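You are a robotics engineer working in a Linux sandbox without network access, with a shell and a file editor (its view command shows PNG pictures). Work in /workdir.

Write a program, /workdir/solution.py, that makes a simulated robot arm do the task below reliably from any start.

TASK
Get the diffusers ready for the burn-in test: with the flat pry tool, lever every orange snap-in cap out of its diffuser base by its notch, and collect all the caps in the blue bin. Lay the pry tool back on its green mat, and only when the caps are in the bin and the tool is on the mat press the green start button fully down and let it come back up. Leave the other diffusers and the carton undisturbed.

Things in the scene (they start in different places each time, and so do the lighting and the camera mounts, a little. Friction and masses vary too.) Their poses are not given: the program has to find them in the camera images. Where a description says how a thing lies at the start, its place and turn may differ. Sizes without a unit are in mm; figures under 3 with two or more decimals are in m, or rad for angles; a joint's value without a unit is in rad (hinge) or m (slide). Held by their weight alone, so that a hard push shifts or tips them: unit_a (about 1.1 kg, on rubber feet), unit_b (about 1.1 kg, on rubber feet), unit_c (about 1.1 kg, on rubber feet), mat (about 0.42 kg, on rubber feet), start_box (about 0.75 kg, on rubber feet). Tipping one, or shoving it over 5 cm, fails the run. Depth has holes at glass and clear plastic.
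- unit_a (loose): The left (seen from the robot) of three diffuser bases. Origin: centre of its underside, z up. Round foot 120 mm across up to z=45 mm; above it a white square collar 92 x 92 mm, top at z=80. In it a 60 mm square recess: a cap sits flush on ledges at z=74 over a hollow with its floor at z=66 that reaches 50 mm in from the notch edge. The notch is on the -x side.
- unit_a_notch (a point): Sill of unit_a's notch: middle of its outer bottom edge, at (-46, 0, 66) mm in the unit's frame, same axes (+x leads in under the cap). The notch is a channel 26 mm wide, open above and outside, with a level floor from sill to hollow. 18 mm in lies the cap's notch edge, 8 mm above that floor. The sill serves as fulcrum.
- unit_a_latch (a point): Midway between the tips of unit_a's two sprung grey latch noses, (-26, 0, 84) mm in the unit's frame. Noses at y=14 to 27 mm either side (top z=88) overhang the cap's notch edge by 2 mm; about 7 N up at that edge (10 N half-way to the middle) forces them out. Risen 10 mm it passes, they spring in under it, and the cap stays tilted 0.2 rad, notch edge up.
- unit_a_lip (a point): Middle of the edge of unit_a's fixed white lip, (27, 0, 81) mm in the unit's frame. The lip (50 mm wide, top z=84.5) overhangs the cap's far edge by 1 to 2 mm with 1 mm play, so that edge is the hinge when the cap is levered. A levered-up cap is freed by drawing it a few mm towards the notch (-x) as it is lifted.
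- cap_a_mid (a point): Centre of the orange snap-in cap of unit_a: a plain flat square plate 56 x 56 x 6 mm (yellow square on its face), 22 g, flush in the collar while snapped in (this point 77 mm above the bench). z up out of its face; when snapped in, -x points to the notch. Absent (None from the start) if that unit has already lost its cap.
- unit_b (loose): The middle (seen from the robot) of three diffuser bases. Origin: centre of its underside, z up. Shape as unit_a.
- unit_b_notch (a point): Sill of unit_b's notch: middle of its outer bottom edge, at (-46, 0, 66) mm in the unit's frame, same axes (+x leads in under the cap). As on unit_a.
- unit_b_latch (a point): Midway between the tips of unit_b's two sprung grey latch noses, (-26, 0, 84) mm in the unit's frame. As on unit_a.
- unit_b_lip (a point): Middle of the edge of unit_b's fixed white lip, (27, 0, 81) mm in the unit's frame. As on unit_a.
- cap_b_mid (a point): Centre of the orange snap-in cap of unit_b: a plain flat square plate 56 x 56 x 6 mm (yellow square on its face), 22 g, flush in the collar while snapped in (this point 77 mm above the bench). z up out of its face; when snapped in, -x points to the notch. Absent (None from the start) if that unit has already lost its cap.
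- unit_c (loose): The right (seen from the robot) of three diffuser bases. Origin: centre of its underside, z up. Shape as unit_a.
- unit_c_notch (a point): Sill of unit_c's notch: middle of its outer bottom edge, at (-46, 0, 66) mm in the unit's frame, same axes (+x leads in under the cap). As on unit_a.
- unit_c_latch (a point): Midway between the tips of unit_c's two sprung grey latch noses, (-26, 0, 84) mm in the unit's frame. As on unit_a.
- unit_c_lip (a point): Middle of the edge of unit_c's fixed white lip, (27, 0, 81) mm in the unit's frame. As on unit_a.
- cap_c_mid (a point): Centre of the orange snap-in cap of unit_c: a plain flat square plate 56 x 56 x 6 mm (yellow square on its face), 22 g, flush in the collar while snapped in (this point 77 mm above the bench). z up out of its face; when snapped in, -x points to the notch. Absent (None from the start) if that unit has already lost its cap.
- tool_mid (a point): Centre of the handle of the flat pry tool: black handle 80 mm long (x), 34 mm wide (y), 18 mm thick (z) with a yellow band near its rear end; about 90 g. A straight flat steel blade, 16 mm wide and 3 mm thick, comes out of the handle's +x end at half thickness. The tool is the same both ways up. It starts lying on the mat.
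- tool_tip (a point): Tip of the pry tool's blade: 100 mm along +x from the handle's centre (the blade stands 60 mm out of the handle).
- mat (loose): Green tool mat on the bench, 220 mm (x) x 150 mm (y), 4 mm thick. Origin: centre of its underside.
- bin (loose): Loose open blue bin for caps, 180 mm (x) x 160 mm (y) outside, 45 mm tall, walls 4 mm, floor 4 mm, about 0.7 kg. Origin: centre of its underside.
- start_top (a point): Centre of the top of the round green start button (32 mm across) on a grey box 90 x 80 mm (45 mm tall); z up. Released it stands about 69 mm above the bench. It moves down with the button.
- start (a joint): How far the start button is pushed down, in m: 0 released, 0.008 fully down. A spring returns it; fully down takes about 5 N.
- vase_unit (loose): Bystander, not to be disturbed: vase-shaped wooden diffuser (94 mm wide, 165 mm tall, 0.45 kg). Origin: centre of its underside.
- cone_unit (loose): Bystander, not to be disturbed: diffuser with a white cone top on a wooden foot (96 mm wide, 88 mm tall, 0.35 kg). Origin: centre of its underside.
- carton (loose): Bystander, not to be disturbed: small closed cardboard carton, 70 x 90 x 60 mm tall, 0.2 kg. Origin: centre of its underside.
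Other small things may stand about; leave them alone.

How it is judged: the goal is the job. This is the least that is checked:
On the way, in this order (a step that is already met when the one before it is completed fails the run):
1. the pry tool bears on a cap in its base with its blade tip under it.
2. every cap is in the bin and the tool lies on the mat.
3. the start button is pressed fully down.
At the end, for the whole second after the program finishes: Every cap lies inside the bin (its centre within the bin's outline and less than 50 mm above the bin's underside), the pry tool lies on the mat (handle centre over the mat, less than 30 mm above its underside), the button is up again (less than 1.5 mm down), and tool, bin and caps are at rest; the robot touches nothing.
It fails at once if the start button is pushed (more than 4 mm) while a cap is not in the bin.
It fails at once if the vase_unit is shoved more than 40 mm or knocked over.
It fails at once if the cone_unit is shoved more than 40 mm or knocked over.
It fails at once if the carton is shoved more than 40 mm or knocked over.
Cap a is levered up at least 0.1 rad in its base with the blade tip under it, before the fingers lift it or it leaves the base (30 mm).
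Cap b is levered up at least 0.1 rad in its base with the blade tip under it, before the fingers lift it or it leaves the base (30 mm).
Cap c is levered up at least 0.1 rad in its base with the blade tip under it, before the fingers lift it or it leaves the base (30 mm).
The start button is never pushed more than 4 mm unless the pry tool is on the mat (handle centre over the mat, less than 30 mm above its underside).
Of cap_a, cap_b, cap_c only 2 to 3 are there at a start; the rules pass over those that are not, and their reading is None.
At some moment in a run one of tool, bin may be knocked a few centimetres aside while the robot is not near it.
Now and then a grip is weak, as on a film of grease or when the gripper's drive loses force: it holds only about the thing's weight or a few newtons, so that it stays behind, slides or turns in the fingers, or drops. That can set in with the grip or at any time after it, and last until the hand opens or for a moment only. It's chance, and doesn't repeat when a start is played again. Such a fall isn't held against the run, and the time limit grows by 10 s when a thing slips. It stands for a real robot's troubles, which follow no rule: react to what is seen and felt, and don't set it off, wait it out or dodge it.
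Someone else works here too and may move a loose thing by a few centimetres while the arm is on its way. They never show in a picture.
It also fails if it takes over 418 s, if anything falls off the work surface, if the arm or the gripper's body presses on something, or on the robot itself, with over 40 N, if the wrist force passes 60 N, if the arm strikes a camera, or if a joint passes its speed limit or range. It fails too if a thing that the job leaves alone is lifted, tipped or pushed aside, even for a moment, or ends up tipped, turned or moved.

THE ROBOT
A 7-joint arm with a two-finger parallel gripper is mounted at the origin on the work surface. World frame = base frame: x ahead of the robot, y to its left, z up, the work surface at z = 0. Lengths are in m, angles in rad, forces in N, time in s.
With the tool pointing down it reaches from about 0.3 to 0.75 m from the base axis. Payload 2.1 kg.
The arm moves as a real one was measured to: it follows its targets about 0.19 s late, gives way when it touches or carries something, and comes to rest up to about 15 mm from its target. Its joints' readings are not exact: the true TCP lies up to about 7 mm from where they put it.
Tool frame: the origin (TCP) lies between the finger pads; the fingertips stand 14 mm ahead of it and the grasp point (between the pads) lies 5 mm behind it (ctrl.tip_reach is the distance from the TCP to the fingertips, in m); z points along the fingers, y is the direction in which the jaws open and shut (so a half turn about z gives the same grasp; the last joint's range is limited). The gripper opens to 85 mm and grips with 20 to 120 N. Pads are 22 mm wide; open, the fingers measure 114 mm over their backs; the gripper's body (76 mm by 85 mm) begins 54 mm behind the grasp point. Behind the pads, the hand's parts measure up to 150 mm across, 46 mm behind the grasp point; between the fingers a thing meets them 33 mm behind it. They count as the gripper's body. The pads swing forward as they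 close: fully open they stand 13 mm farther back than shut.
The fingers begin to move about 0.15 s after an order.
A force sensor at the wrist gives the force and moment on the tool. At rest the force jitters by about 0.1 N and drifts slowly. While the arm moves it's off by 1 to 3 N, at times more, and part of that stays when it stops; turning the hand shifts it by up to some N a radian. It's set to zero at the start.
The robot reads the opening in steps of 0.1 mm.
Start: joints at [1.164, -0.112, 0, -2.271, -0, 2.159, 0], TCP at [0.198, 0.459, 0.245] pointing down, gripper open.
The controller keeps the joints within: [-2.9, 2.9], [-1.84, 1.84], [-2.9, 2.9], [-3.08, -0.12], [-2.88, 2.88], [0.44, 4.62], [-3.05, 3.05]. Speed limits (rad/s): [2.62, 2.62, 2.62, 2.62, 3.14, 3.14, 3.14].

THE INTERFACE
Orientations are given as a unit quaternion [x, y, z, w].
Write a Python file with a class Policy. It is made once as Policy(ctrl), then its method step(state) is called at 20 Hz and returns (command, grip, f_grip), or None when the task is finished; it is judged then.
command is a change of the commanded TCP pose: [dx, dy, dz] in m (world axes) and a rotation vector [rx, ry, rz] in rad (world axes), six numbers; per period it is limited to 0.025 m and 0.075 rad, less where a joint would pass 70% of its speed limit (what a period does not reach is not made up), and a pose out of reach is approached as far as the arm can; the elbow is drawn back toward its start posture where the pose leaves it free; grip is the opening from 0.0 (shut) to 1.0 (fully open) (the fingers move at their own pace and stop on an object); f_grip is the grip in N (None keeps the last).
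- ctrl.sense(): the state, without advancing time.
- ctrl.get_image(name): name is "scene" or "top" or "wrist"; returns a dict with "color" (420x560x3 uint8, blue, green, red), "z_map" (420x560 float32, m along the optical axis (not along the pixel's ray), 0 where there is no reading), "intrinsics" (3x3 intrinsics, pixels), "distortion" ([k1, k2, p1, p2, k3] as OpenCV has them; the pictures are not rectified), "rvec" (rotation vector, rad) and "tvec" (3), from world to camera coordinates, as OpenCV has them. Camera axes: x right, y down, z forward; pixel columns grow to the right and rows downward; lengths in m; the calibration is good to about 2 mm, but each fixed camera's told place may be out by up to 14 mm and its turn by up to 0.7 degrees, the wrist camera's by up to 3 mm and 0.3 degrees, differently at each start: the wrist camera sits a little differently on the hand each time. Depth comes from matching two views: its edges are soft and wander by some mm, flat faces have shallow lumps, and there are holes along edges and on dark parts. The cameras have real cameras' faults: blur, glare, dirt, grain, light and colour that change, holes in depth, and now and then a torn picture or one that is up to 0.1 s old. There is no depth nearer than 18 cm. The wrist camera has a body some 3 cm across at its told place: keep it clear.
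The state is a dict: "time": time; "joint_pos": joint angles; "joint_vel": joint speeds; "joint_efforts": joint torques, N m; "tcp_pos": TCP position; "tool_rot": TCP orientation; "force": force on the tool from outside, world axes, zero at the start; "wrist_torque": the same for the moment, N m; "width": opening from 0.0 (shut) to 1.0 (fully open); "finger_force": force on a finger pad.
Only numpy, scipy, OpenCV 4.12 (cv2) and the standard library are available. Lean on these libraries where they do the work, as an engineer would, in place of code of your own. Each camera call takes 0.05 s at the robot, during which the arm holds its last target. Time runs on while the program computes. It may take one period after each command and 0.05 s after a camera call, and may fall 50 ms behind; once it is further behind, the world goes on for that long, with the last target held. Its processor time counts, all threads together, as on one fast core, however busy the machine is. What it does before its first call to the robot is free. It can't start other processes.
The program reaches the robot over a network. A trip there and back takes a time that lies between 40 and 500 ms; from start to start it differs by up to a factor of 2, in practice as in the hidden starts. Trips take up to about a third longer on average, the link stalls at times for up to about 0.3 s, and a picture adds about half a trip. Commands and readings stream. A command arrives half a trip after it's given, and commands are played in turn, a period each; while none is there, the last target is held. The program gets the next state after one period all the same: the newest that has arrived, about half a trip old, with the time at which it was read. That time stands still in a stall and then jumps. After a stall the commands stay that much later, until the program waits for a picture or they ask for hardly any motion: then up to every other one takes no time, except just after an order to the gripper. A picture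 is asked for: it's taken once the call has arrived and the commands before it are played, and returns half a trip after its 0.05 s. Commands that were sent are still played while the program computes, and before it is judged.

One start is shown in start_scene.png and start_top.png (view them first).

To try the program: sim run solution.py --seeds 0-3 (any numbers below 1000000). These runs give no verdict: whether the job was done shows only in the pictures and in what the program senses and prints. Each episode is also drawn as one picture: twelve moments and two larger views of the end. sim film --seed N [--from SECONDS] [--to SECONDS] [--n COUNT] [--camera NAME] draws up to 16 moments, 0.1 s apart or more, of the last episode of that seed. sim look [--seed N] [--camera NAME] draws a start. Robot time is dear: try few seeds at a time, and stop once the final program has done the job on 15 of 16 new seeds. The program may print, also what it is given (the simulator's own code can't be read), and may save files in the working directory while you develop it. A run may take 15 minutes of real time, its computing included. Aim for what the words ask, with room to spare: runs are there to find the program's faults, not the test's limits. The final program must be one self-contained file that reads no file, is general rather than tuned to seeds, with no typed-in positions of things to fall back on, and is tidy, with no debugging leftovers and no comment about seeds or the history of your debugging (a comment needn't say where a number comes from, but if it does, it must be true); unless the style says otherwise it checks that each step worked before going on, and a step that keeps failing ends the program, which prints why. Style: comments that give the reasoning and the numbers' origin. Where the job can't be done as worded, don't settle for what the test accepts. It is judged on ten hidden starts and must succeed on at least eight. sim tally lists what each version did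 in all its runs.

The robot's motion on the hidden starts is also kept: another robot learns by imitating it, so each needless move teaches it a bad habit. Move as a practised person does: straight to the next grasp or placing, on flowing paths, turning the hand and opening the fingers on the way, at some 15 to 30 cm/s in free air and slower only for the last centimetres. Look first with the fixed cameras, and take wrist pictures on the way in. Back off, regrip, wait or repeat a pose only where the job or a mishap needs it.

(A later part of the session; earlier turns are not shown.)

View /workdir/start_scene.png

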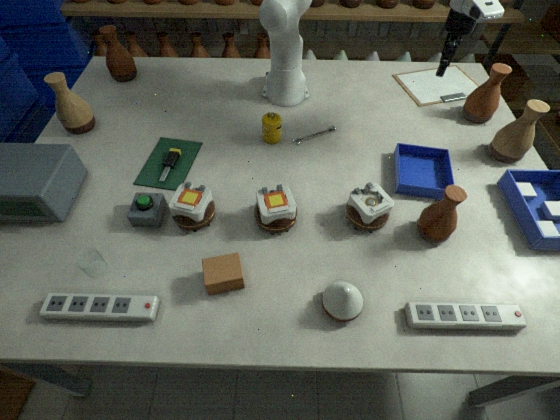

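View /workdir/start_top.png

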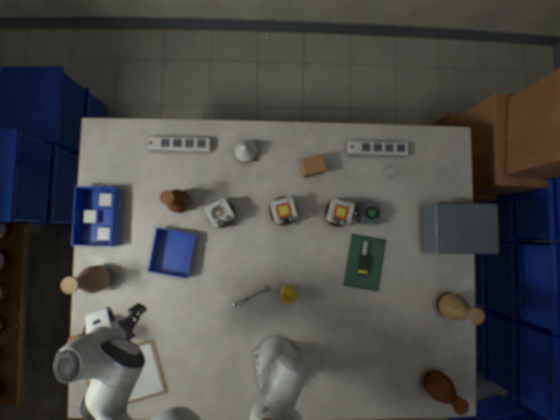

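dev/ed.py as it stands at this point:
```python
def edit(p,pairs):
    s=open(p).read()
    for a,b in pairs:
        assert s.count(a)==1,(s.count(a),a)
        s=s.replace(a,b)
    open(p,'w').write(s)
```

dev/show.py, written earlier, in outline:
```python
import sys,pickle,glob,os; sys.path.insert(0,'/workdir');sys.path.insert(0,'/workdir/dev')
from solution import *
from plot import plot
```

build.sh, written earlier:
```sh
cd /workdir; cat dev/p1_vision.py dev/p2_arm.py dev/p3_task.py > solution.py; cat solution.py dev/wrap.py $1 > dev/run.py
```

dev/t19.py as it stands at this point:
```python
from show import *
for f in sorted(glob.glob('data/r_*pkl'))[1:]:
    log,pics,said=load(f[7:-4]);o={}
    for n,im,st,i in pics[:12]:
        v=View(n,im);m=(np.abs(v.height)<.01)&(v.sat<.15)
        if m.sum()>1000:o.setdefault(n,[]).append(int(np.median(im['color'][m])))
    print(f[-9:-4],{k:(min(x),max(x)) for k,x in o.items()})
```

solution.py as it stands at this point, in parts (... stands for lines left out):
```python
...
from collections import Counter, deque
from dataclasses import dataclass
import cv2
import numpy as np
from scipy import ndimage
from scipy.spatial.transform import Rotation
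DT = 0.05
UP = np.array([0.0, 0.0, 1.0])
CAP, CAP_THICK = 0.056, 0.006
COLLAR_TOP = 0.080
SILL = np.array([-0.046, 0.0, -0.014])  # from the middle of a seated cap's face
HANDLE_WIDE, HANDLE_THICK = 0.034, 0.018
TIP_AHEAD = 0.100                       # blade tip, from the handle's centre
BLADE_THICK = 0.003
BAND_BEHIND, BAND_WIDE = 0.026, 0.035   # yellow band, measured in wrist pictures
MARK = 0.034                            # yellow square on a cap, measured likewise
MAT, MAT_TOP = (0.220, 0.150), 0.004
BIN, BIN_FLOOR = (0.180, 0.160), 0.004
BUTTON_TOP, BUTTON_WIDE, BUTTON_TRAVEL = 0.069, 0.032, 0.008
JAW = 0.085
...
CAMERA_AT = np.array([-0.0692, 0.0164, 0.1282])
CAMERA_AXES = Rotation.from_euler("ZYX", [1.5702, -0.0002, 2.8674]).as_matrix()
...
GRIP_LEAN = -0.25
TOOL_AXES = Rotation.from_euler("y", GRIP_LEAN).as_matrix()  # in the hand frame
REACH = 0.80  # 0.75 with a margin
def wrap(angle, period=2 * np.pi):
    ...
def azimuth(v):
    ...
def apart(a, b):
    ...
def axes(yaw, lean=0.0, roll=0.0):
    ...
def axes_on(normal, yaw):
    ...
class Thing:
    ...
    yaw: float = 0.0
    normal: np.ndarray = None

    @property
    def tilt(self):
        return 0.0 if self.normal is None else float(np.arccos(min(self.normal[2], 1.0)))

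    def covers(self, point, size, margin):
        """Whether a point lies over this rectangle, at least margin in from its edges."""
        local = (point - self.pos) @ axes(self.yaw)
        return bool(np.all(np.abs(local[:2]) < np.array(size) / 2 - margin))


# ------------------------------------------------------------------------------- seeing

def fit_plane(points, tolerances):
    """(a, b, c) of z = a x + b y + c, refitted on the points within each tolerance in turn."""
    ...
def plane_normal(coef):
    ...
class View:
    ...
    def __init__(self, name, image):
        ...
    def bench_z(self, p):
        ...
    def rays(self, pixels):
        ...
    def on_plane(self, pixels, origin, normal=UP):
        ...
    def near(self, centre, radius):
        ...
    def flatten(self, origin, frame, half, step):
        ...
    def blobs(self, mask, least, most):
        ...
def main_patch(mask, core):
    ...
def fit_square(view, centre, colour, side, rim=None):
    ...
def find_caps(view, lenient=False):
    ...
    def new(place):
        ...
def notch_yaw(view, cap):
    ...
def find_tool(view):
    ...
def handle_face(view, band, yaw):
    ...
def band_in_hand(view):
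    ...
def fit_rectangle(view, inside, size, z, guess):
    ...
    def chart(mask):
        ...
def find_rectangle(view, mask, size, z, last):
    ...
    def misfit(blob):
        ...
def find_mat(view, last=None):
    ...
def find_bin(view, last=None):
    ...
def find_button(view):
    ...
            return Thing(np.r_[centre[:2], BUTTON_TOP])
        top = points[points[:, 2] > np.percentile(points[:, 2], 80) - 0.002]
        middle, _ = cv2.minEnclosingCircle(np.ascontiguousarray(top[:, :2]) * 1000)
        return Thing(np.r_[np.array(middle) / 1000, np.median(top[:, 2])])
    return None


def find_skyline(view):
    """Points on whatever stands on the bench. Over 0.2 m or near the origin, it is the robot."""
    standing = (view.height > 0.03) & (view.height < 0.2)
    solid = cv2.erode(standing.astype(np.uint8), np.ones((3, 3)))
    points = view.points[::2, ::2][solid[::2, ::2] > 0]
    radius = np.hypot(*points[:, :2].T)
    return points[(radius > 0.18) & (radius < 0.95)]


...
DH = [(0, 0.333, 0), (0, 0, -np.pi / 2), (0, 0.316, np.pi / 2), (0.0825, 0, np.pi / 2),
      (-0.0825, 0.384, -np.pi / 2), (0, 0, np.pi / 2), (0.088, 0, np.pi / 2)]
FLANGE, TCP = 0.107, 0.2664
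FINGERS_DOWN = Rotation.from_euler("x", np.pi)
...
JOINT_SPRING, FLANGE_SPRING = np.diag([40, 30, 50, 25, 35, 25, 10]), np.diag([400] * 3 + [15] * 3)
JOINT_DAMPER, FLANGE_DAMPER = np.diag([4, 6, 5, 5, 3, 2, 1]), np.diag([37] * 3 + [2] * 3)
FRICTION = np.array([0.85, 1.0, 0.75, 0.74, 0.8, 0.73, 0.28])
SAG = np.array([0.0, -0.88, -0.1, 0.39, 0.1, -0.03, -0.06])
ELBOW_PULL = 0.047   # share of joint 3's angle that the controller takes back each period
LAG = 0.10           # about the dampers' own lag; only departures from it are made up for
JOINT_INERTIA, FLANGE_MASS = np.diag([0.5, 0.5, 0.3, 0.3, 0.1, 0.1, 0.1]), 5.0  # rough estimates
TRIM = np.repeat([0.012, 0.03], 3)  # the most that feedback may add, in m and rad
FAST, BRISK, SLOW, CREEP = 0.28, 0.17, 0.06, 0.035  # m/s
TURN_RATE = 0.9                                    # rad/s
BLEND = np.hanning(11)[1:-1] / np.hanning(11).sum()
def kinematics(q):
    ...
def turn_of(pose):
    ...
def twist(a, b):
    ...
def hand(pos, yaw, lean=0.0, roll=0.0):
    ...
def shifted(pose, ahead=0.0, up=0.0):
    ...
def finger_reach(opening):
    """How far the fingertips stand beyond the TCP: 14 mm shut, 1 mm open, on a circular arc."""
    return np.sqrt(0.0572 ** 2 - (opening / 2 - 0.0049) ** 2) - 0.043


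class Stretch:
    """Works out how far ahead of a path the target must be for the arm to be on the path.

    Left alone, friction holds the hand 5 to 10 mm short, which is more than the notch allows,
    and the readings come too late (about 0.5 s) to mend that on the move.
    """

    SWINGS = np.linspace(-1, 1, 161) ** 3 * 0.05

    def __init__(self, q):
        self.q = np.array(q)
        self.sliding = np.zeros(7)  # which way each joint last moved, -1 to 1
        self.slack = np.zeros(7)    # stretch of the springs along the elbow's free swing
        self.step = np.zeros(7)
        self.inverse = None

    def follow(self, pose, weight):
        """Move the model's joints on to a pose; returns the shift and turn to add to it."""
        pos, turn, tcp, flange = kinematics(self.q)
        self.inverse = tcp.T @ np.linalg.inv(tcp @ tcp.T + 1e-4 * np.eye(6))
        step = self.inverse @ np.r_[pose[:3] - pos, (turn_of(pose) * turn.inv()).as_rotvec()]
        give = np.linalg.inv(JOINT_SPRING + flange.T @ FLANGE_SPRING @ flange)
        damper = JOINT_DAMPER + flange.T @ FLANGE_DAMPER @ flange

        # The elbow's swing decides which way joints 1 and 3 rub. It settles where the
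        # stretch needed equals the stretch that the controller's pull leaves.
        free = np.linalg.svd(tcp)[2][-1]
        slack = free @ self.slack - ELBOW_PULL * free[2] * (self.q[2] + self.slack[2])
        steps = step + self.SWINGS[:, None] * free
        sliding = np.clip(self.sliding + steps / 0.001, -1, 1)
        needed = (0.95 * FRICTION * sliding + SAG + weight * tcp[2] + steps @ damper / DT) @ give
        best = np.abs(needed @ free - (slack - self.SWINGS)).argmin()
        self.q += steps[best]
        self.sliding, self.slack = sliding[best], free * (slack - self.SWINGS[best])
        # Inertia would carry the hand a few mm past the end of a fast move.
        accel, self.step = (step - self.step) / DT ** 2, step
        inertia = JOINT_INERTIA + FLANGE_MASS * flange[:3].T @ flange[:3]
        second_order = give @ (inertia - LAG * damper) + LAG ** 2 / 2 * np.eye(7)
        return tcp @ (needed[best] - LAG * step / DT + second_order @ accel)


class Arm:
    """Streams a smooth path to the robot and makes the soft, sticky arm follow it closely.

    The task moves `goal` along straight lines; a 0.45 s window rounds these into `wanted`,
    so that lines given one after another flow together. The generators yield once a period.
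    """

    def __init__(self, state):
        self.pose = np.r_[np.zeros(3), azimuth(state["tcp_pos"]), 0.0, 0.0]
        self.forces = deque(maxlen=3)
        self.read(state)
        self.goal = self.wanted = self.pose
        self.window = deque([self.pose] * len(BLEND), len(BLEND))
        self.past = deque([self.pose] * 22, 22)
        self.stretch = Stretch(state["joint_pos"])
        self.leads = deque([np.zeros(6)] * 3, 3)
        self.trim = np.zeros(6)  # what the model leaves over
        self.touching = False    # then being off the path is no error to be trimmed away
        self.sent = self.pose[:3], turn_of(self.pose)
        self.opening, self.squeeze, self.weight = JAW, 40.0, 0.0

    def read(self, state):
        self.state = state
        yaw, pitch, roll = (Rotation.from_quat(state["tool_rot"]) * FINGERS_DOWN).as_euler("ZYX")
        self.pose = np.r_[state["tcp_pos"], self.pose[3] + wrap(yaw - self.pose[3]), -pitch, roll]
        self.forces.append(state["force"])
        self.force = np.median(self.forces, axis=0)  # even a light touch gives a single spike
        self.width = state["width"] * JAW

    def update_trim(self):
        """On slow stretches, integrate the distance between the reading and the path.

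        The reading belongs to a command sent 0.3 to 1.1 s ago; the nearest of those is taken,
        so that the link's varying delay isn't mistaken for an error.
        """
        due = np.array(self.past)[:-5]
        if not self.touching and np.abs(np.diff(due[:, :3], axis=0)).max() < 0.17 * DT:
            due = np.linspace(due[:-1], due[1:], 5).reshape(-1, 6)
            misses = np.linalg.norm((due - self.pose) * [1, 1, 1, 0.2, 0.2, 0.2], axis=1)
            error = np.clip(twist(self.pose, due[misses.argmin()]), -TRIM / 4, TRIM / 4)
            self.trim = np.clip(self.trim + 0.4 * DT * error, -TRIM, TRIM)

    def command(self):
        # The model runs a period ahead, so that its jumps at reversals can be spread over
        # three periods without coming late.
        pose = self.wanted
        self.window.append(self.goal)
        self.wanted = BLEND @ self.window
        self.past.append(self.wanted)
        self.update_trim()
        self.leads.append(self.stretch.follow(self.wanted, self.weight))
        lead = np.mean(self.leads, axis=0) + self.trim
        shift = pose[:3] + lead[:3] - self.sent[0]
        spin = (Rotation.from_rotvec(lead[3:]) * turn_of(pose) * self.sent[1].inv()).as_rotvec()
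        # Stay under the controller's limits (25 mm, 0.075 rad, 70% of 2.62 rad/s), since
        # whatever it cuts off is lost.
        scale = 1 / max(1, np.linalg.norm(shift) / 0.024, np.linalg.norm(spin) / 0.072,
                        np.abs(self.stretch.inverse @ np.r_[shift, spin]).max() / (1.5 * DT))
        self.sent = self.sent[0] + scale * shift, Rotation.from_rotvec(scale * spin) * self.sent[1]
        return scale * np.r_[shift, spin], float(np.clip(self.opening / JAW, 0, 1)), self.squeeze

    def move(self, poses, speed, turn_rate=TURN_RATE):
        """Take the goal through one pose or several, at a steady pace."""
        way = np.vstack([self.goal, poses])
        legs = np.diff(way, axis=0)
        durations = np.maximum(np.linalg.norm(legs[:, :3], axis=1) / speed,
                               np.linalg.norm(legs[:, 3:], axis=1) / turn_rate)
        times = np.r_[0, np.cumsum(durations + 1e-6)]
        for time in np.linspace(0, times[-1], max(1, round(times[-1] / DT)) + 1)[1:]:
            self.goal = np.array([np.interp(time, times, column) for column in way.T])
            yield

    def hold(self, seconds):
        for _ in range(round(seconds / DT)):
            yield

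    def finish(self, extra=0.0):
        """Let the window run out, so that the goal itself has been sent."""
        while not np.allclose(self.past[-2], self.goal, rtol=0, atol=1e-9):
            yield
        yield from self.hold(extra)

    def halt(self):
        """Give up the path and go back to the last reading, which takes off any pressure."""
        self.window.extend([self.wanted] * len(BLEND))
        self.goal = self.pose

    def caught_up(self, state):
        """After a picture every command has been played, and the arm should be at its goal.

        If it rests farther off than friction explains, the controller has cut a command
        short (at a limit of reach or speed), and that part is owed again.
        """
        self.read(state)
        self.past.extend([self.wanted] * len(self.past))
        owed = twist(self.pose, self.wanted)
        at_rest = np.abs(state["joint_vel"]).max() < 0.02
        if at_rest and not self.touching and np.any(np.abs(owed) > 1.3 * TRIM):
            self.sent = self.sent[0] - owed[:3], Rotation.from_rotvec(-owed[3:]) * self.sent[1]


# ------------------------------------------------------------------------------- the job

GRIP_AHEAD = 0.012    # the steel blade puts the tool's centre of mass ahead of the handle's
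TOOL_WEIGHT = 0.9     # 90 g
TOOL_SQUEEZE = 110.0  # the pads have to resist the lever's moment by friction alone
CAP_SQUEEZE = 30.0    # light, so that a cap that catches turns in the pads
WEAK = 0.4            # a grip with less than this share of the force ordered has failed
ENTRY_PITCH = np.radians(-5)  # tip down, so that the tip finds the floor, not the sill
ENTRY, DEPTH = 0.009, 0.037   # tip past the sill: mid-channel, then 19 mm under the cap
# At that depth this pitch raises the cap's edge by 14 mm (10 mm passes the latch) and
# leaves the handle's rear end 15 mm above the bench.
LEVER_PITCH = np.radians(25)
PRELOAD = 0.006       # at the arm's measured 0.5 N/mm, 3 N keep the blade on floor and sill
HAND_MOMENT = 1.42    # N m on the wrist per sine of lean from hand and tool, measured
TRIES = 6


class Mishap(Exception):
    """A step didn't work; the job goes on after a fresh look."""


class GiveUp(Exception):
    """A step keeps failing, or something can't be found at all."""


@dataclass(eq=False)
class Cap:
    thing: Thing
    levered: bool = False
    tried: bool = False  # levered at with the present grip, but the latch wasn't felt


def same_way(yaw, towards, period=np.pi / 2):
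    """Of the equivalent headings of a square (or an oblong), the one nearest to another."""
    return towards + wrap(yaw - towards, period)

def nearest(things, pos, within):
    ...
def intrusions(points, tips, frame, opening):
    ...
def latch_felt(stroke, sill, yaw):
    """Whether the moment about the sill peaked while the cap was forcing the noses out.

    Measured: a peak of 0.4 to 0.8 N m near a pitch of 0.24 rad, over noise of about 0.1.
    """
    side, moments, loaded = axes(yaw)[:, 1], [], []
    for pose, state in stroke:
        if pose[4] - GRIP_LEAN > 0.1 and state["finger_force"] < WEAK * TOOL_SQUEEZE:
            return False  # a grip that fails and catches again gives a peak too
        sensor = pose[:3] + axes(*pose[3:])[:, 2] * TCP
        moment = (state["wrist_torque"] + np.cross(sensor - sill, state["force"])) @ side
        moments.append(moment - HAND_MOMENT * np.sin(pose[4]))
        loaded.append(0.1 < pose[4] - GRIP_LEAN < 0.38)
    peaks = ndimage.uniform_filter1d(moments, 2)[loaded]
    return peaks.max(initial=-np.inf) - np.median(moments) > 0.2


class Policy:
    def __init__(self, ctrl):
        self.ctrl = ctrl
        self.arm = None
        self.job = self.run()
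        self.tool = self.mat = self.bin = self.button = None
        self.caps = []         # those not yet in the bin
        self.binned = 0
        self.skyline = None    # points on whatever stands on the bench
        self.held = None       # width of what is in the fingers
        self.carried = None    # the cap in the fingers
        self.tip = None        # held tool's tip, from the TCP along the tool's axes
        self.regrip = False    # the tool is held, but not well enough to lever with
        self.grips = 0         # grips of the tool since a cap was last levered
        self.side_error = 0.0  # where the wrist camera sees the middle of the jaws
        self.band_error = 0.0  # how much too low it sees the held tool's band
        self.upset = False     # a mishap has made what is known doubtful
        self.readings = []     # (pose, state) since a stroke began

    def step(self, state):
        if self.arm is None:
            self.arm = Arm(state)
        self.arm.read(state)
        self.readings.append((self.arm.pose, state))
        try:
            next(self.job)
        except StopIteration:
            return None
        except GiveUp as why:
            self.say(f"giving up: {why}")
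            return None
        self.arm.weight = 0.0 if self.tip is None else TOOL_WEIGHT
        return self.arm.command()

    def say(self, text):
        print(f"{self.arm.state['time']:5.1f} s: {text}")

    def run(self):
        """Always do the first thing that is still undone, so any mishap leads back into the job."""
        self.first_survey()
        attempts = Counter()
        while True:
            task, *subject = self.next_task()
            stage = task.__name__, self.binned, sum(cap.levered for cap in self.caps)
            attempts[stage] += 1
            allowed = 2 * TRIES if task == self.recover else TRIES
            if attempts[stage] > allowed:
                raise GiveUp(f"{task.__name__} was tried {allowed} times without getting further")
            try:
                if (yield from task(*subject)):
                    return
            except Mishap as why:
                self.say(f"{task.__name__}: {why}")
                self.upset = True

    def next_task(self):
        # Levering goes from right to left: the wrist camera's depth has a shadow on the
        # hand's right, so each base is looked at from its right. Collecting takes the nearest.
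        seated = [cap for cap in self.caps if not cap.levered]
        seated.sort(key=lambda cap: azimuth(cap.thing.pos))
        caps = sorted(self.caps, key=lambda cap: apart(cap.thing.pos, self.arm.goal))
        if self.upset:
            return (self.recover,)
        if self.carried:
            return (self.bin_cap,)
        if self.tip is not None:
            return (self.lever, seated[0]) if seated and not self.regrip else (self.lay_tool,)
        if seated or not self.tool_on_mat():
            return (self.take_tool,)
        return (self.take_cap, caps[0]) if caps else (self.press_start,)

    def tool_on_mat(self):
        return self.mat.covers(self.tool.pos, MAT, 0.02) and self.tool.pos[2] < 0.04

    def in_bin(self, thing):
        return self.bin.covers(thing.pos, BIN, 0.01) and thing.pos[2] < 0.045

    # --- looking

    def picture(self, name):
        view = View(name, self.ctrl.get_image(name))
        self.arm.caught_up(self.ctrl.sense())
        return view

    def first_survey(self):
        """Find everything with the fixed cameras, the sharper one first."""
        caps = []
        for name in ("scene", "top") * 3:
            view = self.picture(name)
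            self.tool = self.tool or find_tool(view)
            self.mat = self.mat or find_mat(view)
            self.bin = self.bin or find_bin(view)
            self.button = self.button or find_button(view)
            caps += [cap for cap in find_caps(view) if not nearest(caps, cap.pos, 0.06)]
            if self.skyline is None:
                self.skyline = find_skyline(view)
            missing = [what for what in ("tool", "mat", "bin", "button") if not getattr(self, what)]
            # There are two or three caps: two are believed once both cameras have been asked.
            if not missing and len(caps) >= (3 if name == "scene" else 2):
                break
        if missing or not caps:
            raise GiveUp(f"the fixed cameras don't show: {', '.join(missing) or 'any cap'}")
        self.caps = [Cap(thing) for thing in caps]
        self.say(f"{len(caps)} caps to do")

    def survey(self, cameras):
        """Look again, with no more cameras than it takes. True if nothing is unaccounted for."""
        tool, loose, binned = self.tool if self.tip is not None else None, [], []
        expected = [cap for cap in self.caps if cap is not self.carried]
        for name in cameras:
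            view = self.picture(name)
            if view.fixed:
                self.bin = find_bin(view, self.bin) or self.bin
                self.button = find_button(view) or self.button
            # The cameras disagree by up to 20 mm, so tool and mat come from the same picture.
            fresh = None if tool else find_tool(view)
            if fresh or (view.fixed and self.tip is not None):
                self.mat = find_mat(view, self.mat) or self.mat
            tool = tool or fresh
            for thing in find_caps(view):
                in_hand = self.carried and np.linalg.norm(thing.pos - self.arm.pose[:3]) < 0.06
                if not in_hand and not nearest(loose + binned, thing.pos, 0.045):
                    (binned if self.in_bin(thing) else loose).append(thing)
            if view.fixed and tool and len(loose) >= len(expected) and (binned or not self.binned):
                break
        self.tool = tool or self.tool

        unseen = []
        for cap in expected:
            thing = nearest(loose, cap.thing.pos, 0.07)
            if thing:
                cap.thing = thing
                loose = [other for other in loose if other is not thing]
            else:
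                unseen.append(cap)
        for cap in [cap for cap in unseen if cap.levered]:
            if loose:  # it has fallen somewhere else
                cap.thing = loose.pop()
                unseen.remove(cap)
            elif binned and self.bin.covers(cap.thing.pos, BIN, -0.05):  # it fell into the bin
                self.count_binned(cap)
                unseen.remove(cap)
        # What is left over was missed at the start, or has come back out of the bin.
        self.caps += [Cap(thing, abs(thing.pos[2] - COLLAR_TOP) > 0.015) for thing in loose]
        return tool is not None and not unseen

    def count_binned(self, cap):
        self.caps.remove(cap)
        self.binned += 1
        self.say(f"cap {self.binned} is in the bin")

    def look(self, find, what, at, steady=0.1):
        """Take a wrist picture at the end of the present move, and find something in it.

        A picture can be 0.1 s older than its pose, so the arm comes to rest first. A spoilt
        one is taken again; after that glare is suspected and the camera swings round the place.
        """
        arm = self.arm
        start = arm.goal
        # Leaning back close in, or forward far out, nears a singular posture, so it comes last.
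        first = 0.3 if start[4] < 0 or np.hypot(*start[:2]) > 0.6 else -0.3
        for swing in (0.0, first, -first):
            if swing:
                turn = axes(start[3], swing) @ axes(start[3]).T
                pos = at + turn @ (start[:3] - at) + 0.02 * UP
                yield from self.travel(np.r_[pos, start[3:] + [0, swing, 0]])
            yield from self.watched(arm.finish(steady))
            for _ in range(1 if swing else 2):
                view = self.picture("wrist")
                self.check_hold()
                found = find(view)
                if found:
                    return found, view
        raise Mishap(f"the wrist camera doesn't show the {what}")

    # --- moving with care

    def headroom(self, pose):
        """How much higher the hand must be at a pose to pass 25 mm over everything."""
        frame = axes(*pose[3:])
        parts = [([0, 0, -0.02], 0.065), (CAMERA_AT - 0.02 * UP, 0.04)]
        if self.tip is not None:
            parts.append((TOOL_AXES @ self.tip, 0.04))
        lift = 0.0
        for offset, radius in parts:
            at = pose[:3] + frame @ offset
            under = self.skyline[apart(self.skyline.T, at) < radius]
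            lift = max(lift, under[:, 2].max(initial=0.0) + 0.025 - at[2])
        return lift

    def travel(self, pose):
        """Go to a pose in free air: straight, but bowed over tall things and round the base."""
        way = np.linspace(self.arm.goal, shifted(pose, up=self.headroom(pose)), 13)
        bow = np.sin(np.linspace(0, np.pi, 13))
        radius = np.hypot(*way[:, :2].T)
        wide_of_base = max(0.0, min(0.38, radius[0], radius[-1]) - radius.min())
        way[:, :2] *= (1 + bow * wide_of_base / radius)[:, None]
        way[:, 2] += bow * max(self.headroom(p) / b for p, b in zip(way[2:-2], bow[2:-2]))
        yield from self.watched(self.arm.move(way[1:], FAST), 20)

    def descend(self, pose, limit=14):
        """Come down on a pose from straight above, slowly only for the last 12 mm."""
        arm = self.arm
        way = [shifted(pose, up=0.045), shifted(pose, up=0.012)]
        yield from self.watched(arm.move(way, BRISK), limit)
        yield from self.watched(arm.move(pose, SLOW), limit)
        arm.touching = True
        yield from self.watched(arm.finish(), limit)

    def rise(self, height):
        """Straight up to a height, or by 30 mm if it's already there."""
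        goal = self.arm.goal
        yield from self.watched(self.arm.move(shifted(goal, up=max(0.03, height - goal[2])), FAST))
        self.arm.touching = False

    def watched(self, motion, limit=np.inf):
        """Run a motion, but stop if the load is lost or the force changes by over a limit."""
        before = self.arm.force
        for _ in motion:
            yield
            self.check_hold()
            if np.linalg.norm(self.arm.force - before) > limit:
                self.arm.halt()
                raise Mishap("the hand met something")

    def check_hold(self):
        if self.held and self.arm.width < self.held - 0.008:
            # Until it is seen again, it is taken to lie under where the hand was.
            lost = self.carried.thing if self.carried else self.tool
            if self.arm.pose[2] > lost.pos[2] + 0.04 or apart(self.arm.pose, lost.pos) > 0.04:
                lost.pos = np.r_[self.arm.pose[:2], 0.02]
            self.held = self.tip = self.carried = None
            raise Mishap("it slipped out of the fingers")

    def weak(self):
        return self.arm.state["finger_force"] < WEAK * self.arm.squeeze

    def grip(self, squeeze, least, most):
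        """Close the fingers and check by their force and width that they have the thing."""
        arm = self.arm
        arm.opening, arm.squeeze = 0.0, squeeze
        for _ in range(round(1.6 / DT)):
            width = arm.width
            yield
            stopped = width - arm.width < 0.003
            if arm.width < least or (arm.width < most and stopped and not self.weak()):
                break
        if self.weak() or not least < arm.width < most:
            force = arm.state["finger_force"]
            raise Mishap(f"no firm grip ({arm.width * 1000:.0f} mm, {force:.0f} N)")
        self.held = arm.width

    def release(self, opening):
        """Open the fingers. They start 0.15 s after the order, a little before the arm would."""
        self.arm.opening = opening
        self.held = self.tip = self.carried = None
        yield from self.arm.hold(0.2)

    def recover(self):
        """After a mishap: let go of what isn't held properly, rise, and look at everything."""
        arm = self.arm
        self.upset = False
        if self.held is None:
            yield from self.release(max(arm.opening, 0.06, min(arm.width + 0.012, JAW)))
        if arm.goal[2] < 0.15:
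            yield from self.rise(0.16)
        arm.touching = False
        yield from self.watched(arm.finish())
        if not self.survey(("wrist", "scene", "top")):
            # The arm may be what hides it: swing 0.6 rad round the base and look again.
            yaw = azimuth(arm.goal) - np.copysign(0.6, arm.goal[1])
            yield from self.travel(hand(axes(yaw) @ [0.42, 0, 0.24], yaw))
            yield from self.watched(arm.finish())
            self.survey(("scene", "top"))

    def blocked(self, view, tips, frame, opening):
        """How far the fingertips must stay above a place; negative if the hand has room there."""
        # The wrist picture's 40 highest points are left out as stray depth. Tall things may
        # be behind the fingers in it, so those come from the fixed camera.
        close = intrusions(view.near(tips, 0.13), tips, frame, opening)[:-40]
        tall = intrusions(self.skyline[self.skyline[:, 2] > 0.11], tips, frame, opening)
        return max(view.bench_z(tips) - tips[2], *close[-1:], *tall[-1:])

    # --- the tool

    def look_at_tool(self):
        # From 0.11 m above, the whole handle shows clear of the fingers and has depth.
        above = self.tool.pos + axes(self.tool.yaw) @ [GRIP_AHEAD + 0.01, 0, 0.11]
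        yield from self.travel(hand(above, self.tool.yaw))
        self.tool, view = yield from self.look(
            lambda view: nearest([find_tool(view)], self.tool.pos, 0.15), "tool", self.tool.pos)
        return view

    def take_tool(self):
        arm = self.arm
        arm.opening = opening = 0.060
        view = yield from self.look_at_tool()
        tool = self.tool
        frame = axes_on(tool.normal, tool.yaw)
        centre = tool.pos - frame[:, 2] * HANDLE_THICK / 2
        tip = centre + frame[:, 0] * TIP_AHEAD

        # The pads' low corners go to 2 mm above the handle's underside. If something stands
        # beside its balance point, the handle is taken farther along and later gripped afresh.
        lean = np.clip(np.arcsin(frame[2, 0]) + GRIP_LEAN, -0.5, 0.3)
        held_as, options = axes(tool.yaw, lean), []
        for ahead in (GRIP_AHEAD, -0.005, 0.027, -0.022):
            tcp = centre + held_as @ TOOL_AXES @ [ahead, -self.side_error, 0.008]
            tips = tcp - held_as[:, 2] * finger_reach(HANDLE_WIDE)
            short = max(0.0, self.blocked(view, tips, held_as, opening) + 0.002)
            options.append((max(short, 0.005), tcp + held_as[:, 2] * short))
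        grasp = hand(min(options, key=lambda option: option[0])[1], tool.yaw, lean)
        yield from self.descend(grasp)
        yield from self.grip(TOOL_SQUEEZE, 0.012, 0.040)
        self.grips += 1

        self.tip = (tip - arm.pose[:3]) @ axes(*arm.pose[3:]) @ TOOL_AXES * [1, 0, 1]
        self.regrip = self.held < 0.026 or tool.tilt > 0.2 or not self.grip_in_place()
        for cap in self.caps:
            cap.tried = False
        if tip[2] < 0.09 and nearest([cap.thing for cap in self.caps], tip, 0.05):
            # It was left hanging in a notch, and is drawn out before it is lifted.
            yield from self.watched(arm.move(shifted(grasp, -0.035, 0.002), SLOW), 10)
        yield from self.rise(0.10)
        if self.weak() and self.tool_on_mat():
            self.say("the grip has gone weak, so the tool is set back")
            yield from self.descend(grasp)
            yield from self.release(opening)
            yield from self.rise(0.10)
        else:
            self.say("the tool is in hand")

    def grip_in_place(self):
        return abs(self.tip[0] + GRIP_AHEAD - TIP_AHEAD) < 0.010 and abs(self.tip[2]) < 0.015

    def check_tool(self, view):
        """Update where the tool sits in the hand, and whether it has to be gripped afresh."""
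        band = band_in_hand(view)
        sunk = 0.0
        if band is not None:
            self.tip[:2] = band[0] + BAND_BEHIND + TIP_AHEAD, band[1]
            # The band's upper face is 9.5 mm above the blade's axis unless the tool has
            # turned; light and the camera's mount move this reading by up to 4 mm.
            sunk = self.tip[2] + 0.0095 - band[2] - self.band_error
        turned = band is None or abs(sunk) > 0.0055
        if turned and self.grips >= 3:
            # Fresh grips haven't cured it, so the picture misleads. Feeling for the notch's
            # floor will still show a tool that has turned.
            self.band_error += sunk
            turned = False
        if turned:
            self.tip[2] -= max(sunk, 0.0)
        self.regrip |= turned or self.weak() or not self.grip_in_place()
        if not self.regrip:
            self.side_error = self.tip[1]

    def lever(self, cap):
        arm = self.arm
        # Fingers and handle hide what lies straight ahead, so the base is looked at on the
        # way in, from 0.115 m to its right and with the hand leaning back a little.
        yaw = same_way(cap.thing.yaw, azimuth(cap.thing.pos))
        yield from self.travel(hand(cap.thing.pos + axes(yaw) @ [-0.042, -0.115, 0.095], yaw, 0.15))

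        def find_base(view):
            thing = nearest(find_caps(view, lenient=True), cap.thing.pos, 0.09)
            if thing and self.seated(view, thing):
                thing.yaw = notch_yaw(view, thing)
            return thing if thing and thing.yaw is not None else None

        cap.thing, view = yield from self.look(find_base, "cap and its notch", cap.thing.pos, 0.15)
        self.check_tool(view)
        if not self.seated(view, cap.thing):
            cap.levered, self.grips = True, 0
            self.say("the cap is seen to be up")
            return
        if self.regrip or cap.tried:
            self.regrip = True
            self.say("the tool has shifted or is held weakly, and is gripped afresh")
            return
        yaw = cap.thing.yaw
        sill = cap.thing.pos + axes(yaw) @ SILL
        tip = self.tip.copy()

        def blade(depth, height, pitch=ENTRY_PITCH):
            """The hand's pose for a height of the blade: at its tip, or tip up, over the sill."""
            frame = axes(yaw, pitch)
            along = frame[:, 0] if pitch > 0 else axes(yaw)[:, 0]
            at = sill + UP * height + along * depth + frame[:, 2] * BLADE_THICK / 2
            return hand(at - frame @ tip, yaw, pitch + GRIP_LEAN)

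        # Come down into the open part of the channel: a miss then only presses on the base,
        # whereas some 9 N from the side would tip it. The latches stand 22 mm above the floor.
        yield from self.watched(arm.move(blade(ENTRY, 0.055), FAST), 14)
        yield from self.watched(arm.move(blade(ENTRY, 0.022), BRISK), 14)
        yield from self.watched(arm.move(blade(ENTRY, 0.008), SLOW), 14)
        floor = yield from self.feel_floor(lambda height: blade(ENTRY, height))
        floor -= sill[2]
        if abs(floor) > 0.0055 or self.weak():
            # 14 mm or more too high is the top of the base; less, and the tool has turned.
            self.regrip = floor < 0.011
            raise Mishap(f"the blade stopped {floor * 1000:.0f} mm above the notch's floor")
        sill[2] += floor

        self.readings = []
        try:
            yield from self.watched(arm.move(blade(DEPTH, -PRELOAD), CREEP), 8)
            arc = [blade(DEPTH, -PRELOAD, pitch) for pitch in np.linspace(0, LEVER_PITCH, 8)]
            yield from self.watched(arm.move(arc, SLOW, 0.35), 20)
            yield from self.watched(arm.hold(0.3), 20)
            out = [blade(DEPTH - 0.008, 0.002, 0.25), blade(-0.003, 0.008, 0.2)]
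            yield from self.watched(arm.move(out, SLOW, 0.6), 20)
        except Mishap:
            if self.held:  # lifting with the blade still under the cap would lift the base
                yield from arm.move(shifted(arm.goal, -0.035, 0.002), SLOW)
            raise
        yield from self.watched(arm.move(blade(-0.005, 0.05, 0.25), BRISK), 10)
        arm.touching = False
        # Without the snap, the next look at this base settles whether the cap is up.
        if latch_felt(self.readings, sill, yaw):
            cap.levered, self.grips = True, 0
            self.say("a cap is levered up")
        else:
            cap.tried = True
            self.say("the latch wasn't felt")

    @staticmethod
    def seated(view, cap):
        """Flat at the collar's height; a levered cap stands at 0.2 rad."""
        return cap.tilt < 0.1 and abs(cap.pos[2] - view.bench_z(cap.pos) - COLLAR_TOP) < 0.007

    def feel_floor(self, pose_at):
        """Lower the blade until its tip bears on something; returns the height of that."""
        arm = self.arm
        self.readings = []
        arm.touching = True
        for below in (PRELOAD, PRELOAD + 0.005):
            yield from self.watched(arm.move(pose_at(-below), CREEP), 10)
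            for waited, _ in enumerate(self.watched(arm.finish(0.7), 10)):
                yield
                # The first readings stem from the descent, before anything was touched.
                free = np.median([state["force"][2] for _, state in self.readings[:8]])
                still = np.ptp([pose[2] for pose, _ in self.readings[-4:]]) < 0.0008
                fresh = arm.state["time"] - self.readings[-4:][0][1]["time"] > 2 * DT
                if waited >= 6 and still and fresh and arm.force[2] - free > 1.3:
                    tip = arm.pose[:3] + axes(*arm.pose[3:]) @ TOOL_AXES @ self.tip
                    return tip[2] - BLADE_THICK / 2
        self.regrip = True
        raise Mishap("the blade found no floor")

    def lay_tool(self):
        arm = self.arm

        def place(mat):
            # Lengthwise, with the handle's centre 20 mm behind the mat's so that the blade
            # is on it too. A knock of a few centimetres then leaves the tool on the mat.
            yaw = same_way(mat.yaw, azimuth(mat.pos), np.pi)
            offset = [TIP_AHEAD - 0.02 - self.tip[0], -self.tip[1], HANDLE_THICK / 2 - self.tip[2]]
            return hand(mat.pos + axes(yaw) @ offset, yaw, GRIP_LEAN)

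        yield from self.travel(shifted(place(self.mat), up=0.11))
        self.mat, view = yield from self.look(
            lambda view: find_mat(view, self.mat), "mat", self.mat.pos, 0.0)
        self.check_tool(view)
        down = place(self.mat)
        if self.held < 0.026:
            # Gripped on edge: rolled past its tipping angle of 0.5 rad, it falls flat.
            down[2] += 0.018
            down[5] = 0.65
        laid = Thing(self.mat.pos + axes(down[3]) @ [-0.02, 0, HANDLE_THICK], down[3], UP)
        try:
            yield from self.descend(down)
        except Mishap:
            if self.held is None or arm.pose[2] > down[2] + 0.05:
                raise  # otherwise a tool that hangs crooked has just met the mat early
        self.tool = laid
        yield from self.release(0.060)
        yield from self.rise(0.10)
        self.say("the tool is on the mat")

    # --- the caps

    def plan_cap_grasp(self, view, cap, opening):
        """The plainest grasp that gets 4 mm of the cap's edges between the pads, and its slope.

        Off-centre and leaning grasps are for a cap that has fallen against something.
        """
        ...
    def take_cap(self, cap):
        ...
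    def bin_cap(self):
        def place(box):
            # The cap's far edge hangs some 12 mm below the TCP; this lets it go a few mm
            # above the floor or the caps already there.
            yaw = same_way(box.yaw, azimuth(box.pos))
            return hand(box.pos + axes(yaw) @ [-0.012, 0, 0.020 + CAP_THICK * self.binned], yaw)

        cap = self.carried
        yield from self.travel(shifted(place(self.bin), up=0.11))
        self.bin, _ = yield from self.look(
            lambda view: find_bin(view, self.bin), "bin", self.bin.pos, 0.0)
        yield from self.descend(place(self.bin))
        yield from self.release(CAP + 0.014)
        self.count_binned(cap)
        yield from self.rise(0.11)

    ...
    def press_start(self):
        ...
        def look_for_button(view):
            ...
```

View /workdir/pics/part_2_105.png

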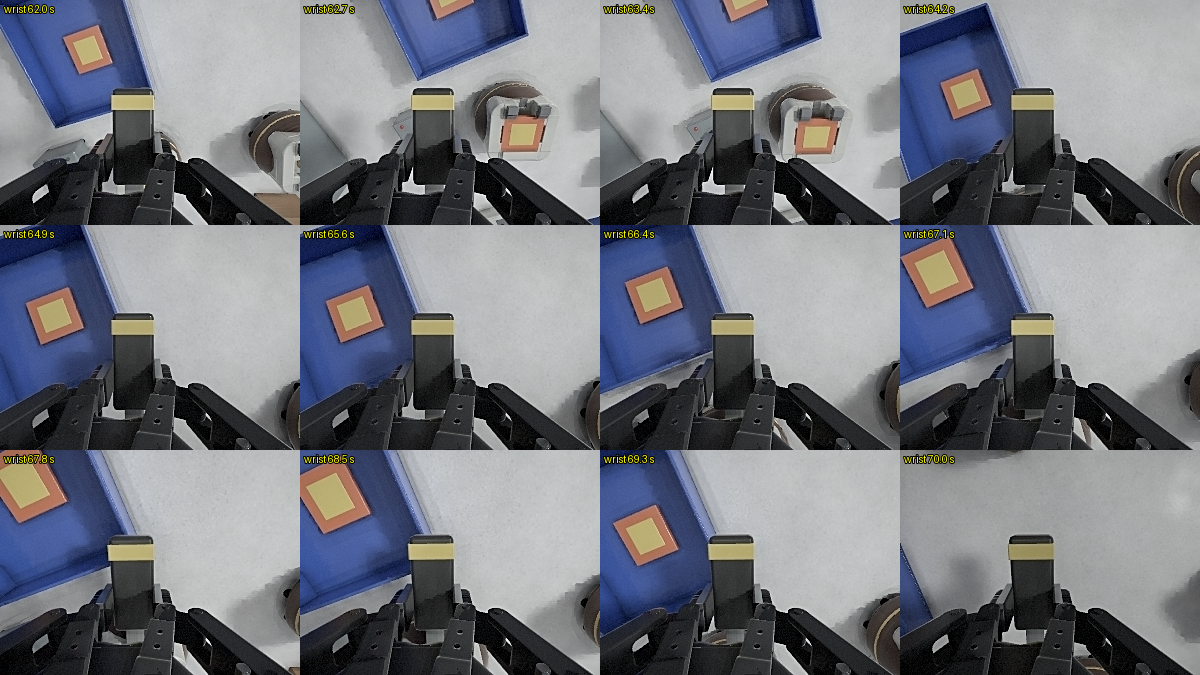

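```bash
cd /workdir && python3 - <<'E'
import sys; sys.path.insert(0,'dev')
from ed import edit
edit('dev/p1_vision.py',[
('''    def covers(self, point, size, margin):
        """Whether a point lies over this rectangle, at least margin in from its edges."""
        local = (point - self.pos) @ axes(self.yaw)
        return bool(np.all(np.abs(local[:2]) < np.array(size) / 2 - margin))
''','''    def gap(self, points, size):
        """How far points lie outside a rectangle of a size, seen from above; negative inside."""
        local = (points - self.pos) @ axes(self.yaw)
        return np.max(np.abs(local[..., :2]) - np.array(size) / 2, axis=-1)
'''),
("def find_skyline(view):","def find_skyline(view, least=0.03):"),
("standing = (view.height > 0.03)","standing = (view.height > least)"),
])
edit('dev/p3_task.py',[
("self.mat.covers(self.tool.pos, MAT, 0.02)","self.mat.gap(self.tool.pos, MAT) < -0.02"),
("self.bin.covers(thing.pos, BIN, 0.01)","self.bin.gap(thing.pos, BIN) < -0.01"),
("self.bin.covers(cap.thing.pos, BIN, -0.05)","self.bin.gap(cap.thing.pos, BIN) < 0.05"),
('''PRELOAD = 0.006 ''','''# From 20 to 120 mm before the sill the handle dips below the bin's rim (45 mm). This patch,
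# 5 mm wider than the handle on each side, has its middle 116 mm from the cap's.
SWING, SWING_BEHIND = (0.100, 0.044), 0.116
PRELOAD = 0.006 '''),
('''    tried: bool = False  # levered at with the present grip, but the latch wasn't felt
''','''    tried: bool = False    # levered at with the present grip, but the latch wasn't felt
    crowded: bool = False  # the bin stands where the handle has to go down

    @property
    def swing(self):
        return Thing(self.thing.pos - axes(self.thing.yaw)[:, 0] * SWING_BEHIND, self.thing.yaw)
'''),
('''        seated.sort(key=lambda cap: azimuth(cap.thing.pos))
''','''        seated.sort(key=lambda cap: (cap.crowded, azimuth(cap.thing.pos)))
        crowded = seated and seated[0].crowded
'''),
('''            return (self.lever, seated[0]) if seated and not self.regrip else (self.lay_tool,)
''','''            can_lever = seated and not crowded and not self.regrip
            return (self.lever, seated[0]) if can_lever else (self.lay_tool,)
        if crowded:
            return (self.shift_bin, seated)
'''),
('''        if self.regrip or cap.tried:
''','''        # The rim would cover hundreds of pixels; 30 allows for stray depth.
        if np.sum(cap.swing.gap(view.points[view.blue & (view.height > 0.02)], SWING) < 0) > 30:
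            cap.crowded = True
            self.say("the bin is in the handle's way")
            return
        if self.regrip or cap.tried:
'''),
("out = [blade(DEPTH - 0.008, 0.002, 0.25), blade(-0.003, 0.008, 0.2)]","out = [blade(DEPTH - 0.008, 0.002, 0.18), blade(-0.003, 0.010, 0.12)]"),
("blade(-0.005, 0.05, 0.25), BRISK)","blade(-0.005, 0.05, 0.2), BRISK)"),
('''    # --- the caps
''','''    # --- the bin

    def plan_shift(self, view, caps):
        """Heading and length of the shortest drag that leaves 25 mm round the bin, or the most."""
        box = self.bin = find_bin(view, self.bin) or self.bin
        things = find_skyline(view, 0.012)
        things = things[box.gap(things, BIN) > 0.012]  # the rest is the bin's own soft edge
        tall = things[things[:, 2] > 0.07]
        outline = np.array([(x, y, 0) for x in np.linspace(-0.5, 0.5, 5) for y in (-0.5, 0.5)])
        swings = [cap.swing.pos + outline * [*SWING, 0] @ axes(cap.swing.yaw).T for cap in caps]
        keep_clear, options = np.vstack([things, *swings]), []
        # Along its own axes and by less than its width, the bin sweeps only where it ends up.
        for quarter in range(4):
            heading = box.yaw + quarter * np.pi / 2
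            way = axes(heading)[:, 0]
            for length in np.arange(0.03, 0.155, 0.01):
                moved = Thing(box.pos + way * length, box.yaw)
                # The hand is at the leading wall, and with its camera reaches 0.09 m round.
                wall = moved.pos + way * BIN[quarter % 2] / 2
                room = min(0.025, moved.gap(keep_clear, BIN).min(),
                           apart(tall.T, wall).min(initial=np.inf) - 0.09)
                if 0.3 < np.hypot(*wall[:2]) < 0.72:
                    options.append((room - 0.05 * length, room, heading, length))
        _, room, heading, length = max(options, default=(0, 0, 0, 0))
        if room < 0.005:
            raise Mishap("there is no room to move the bin into")
        return heading, length

    def shift_bin(self, caps):
        """Drag the bin out of the handle's way. Pulled by its leading wall, it runs straight."""
        arm = self.arm
        arm.opening, arm.squeeze = 0.0, 40.0
        yield from arm.finish()
        heading, length = self.plan_shift(self.picture("top"), caps)
        yaw = same_way(heading, azimuth(self.bin.pos), np.pi)
        yield from self.travel(hand(self.bin.pos + 0.13 * UP, yaw))
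        yield from self.look_at_bin()
        way = axes(same_way(self.bin.yaw, heading))[:, 0]
        wall = np.abs(way @ axes(self.bin.yaw))[:2] @ BIN / 2

        def fingers(along):
            # Their tips stay 22 mm above the floor, clear of any caps on it.
            return hand(self.bin.pos + way * along + UP * (0.022 + self.ctrl.tip_reach), yaw)

        # They meet the wall 15 mm inside its outer face; the soft arm then lags by some 10 mm.
        yield from self.descend(fingers(wall - 0.03))
        yield from self.watched(arm.move(fingers(wall + length - 0.005), 0.1), 20)
        yield from self.watched(arm.move(fingers(wall + length - 0.03), 0.1), 20)
        yield from self.rise(0.11)
        self.bin.pos = self.bin.pos + way * length
        for cap in caps:
            cap.crowded = False  # the next look at each base shows whether it was enough
        self.say(f"the bin is dragged {length * 1000:.0f} mm aside")

    def look_at_bin(self):
        self.bin, _ = yield from self.look(
            lambda view: find_bin(view, self.bin), "bin", self.bin.pos, 0.0)

    # --- the caps
'''),
('''        self.bin, _ = yield from self.look(
            lambda view: find_bin(view, self.bin), "bin", self.bin.pos, 0.0)
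        yield from self.descend(place(self.bin))
''','''        yield from self.look_at_bin()
        yield from self.descend(place(self.bin))
'''),
])
E
sh dev/build.sh; python3 -m pyflakes solution.py;  awk 'length>100{print FNR": "$0}' solution.py; grep -n covers solution.py
cat > dev/t22.py <<'E'
from show import *
for f in sorted(glob.glob('data/r_*pkl'))[-16:]:
    log,pics,said=load(f[7:-4]);o=[]
    for n,im,st,i in pics:
        l=log[max(0,min(i,len(log))-1)]
        if n=='wrist' and l[7] is not None and l[1][4]>-.2:
            v=View(n,im);tgt=l[1][:3]+axes(l[1][3])@[.042,.115,0];c=nearest(find_caps(v,True),tgt,.05)
            if c:
                c.yaw=same_way(c.yaw,l[1][3]);g=Cap(c).swing.gap(v.points[v.blue&(v.height>.02)],SWING)
                allp=v.points[np.isfinite(v.height)&(v.height<.1)];allp=allp[Cap(c).swing.gap(allp,SWING)<0];s=-((allp-c.pos)@axes(c.yaw))[:,0]-.046
                o.append('%d/%.0f/seen to %.0f'%((g<0).sum(),1000*np.sort(g)[30] if len(g)>30 else 999,s.max()*1000))
    print(f[-9:-4],o)
E
python3 dev/t22.py
```

```text
203:    """The connected part of a mask that covers most of a core region, with its holes filled."""
387:    """The rectangle that covers most of a colour and least bare bench, with any walls on its edge.
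_6897 ['0/162/seen to 102', '0/999/seen to 99']
_6892 ['0/999/seen to 114', '0/999/seen to 112']
_6893 ['0/999/seen to 117', '0/999/seen to 110', '0/999/seen to 110']
_6894 ['0/98/seen to 110', '0/184/seen to 120', '0/999/seen to 95', '0/999/seen to 94', '0/999/seen to 120']
13128 ['0/999/seen to 120', '0/999/seen to 120']
13130 ['0/132/seen to 120', '0/999/seen to 120', '0/999/seen to 120']
13125 ['0/101/seen to 120', '0/183/seen to 118', '0/179/seen to 116', '0/184/seen to 120', '0/999/seen to 118']
13126 ['0/999/seen to 120', '0/999/seen to 118', '0/999/seen to 119']
19262 ['0/114/seen to 120', '0/113/seen to 120', '0/112/seen to 101', '0/112/seen to 102', '0/111/seen to 102', '0/113/seen to 120', '0/113/seen to 120', '0/112/seen to 98', '0/111/seen to 100', '0/111/seen to 100', '0/114/seen to 120', '0/114/seen to 120', '0/114/seen to 99', '0/113/seen to 100', '0/112/seen to 99', '0/112/seen to 120', '0/114/seen to 120', '0/113/seen to 99', '0/113/seen to 100', '0/114/seen to 100', '0/114/seen to 120', '0/113/seen to 120', '0/113/seen to 99', '0/112/seen to 100', '0/112/seen to 100']
19259 ['0/999/seen to 120', '0/999/seen to 120', '0/999/seen to 120', '0/87/seen to 120']
19261 ['0/51/seen to 120', '0/999/seen to 120', '0/999/seen to 120', '0/51/seen to 120']
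19260 ['0/47/seen to 120', '0/143/seen to 120', '0/999/seen to 120']
29536 ['0/999/seen to 120', '0/49/seen to 120']
29533 ['0/999/seen to 120', '0/31/seen to 120']
29539 ['0/999/seen to 120', '0/999/seen to 118']
29531 ['0/113/seen to 120', '0/279/seen to 120']
```

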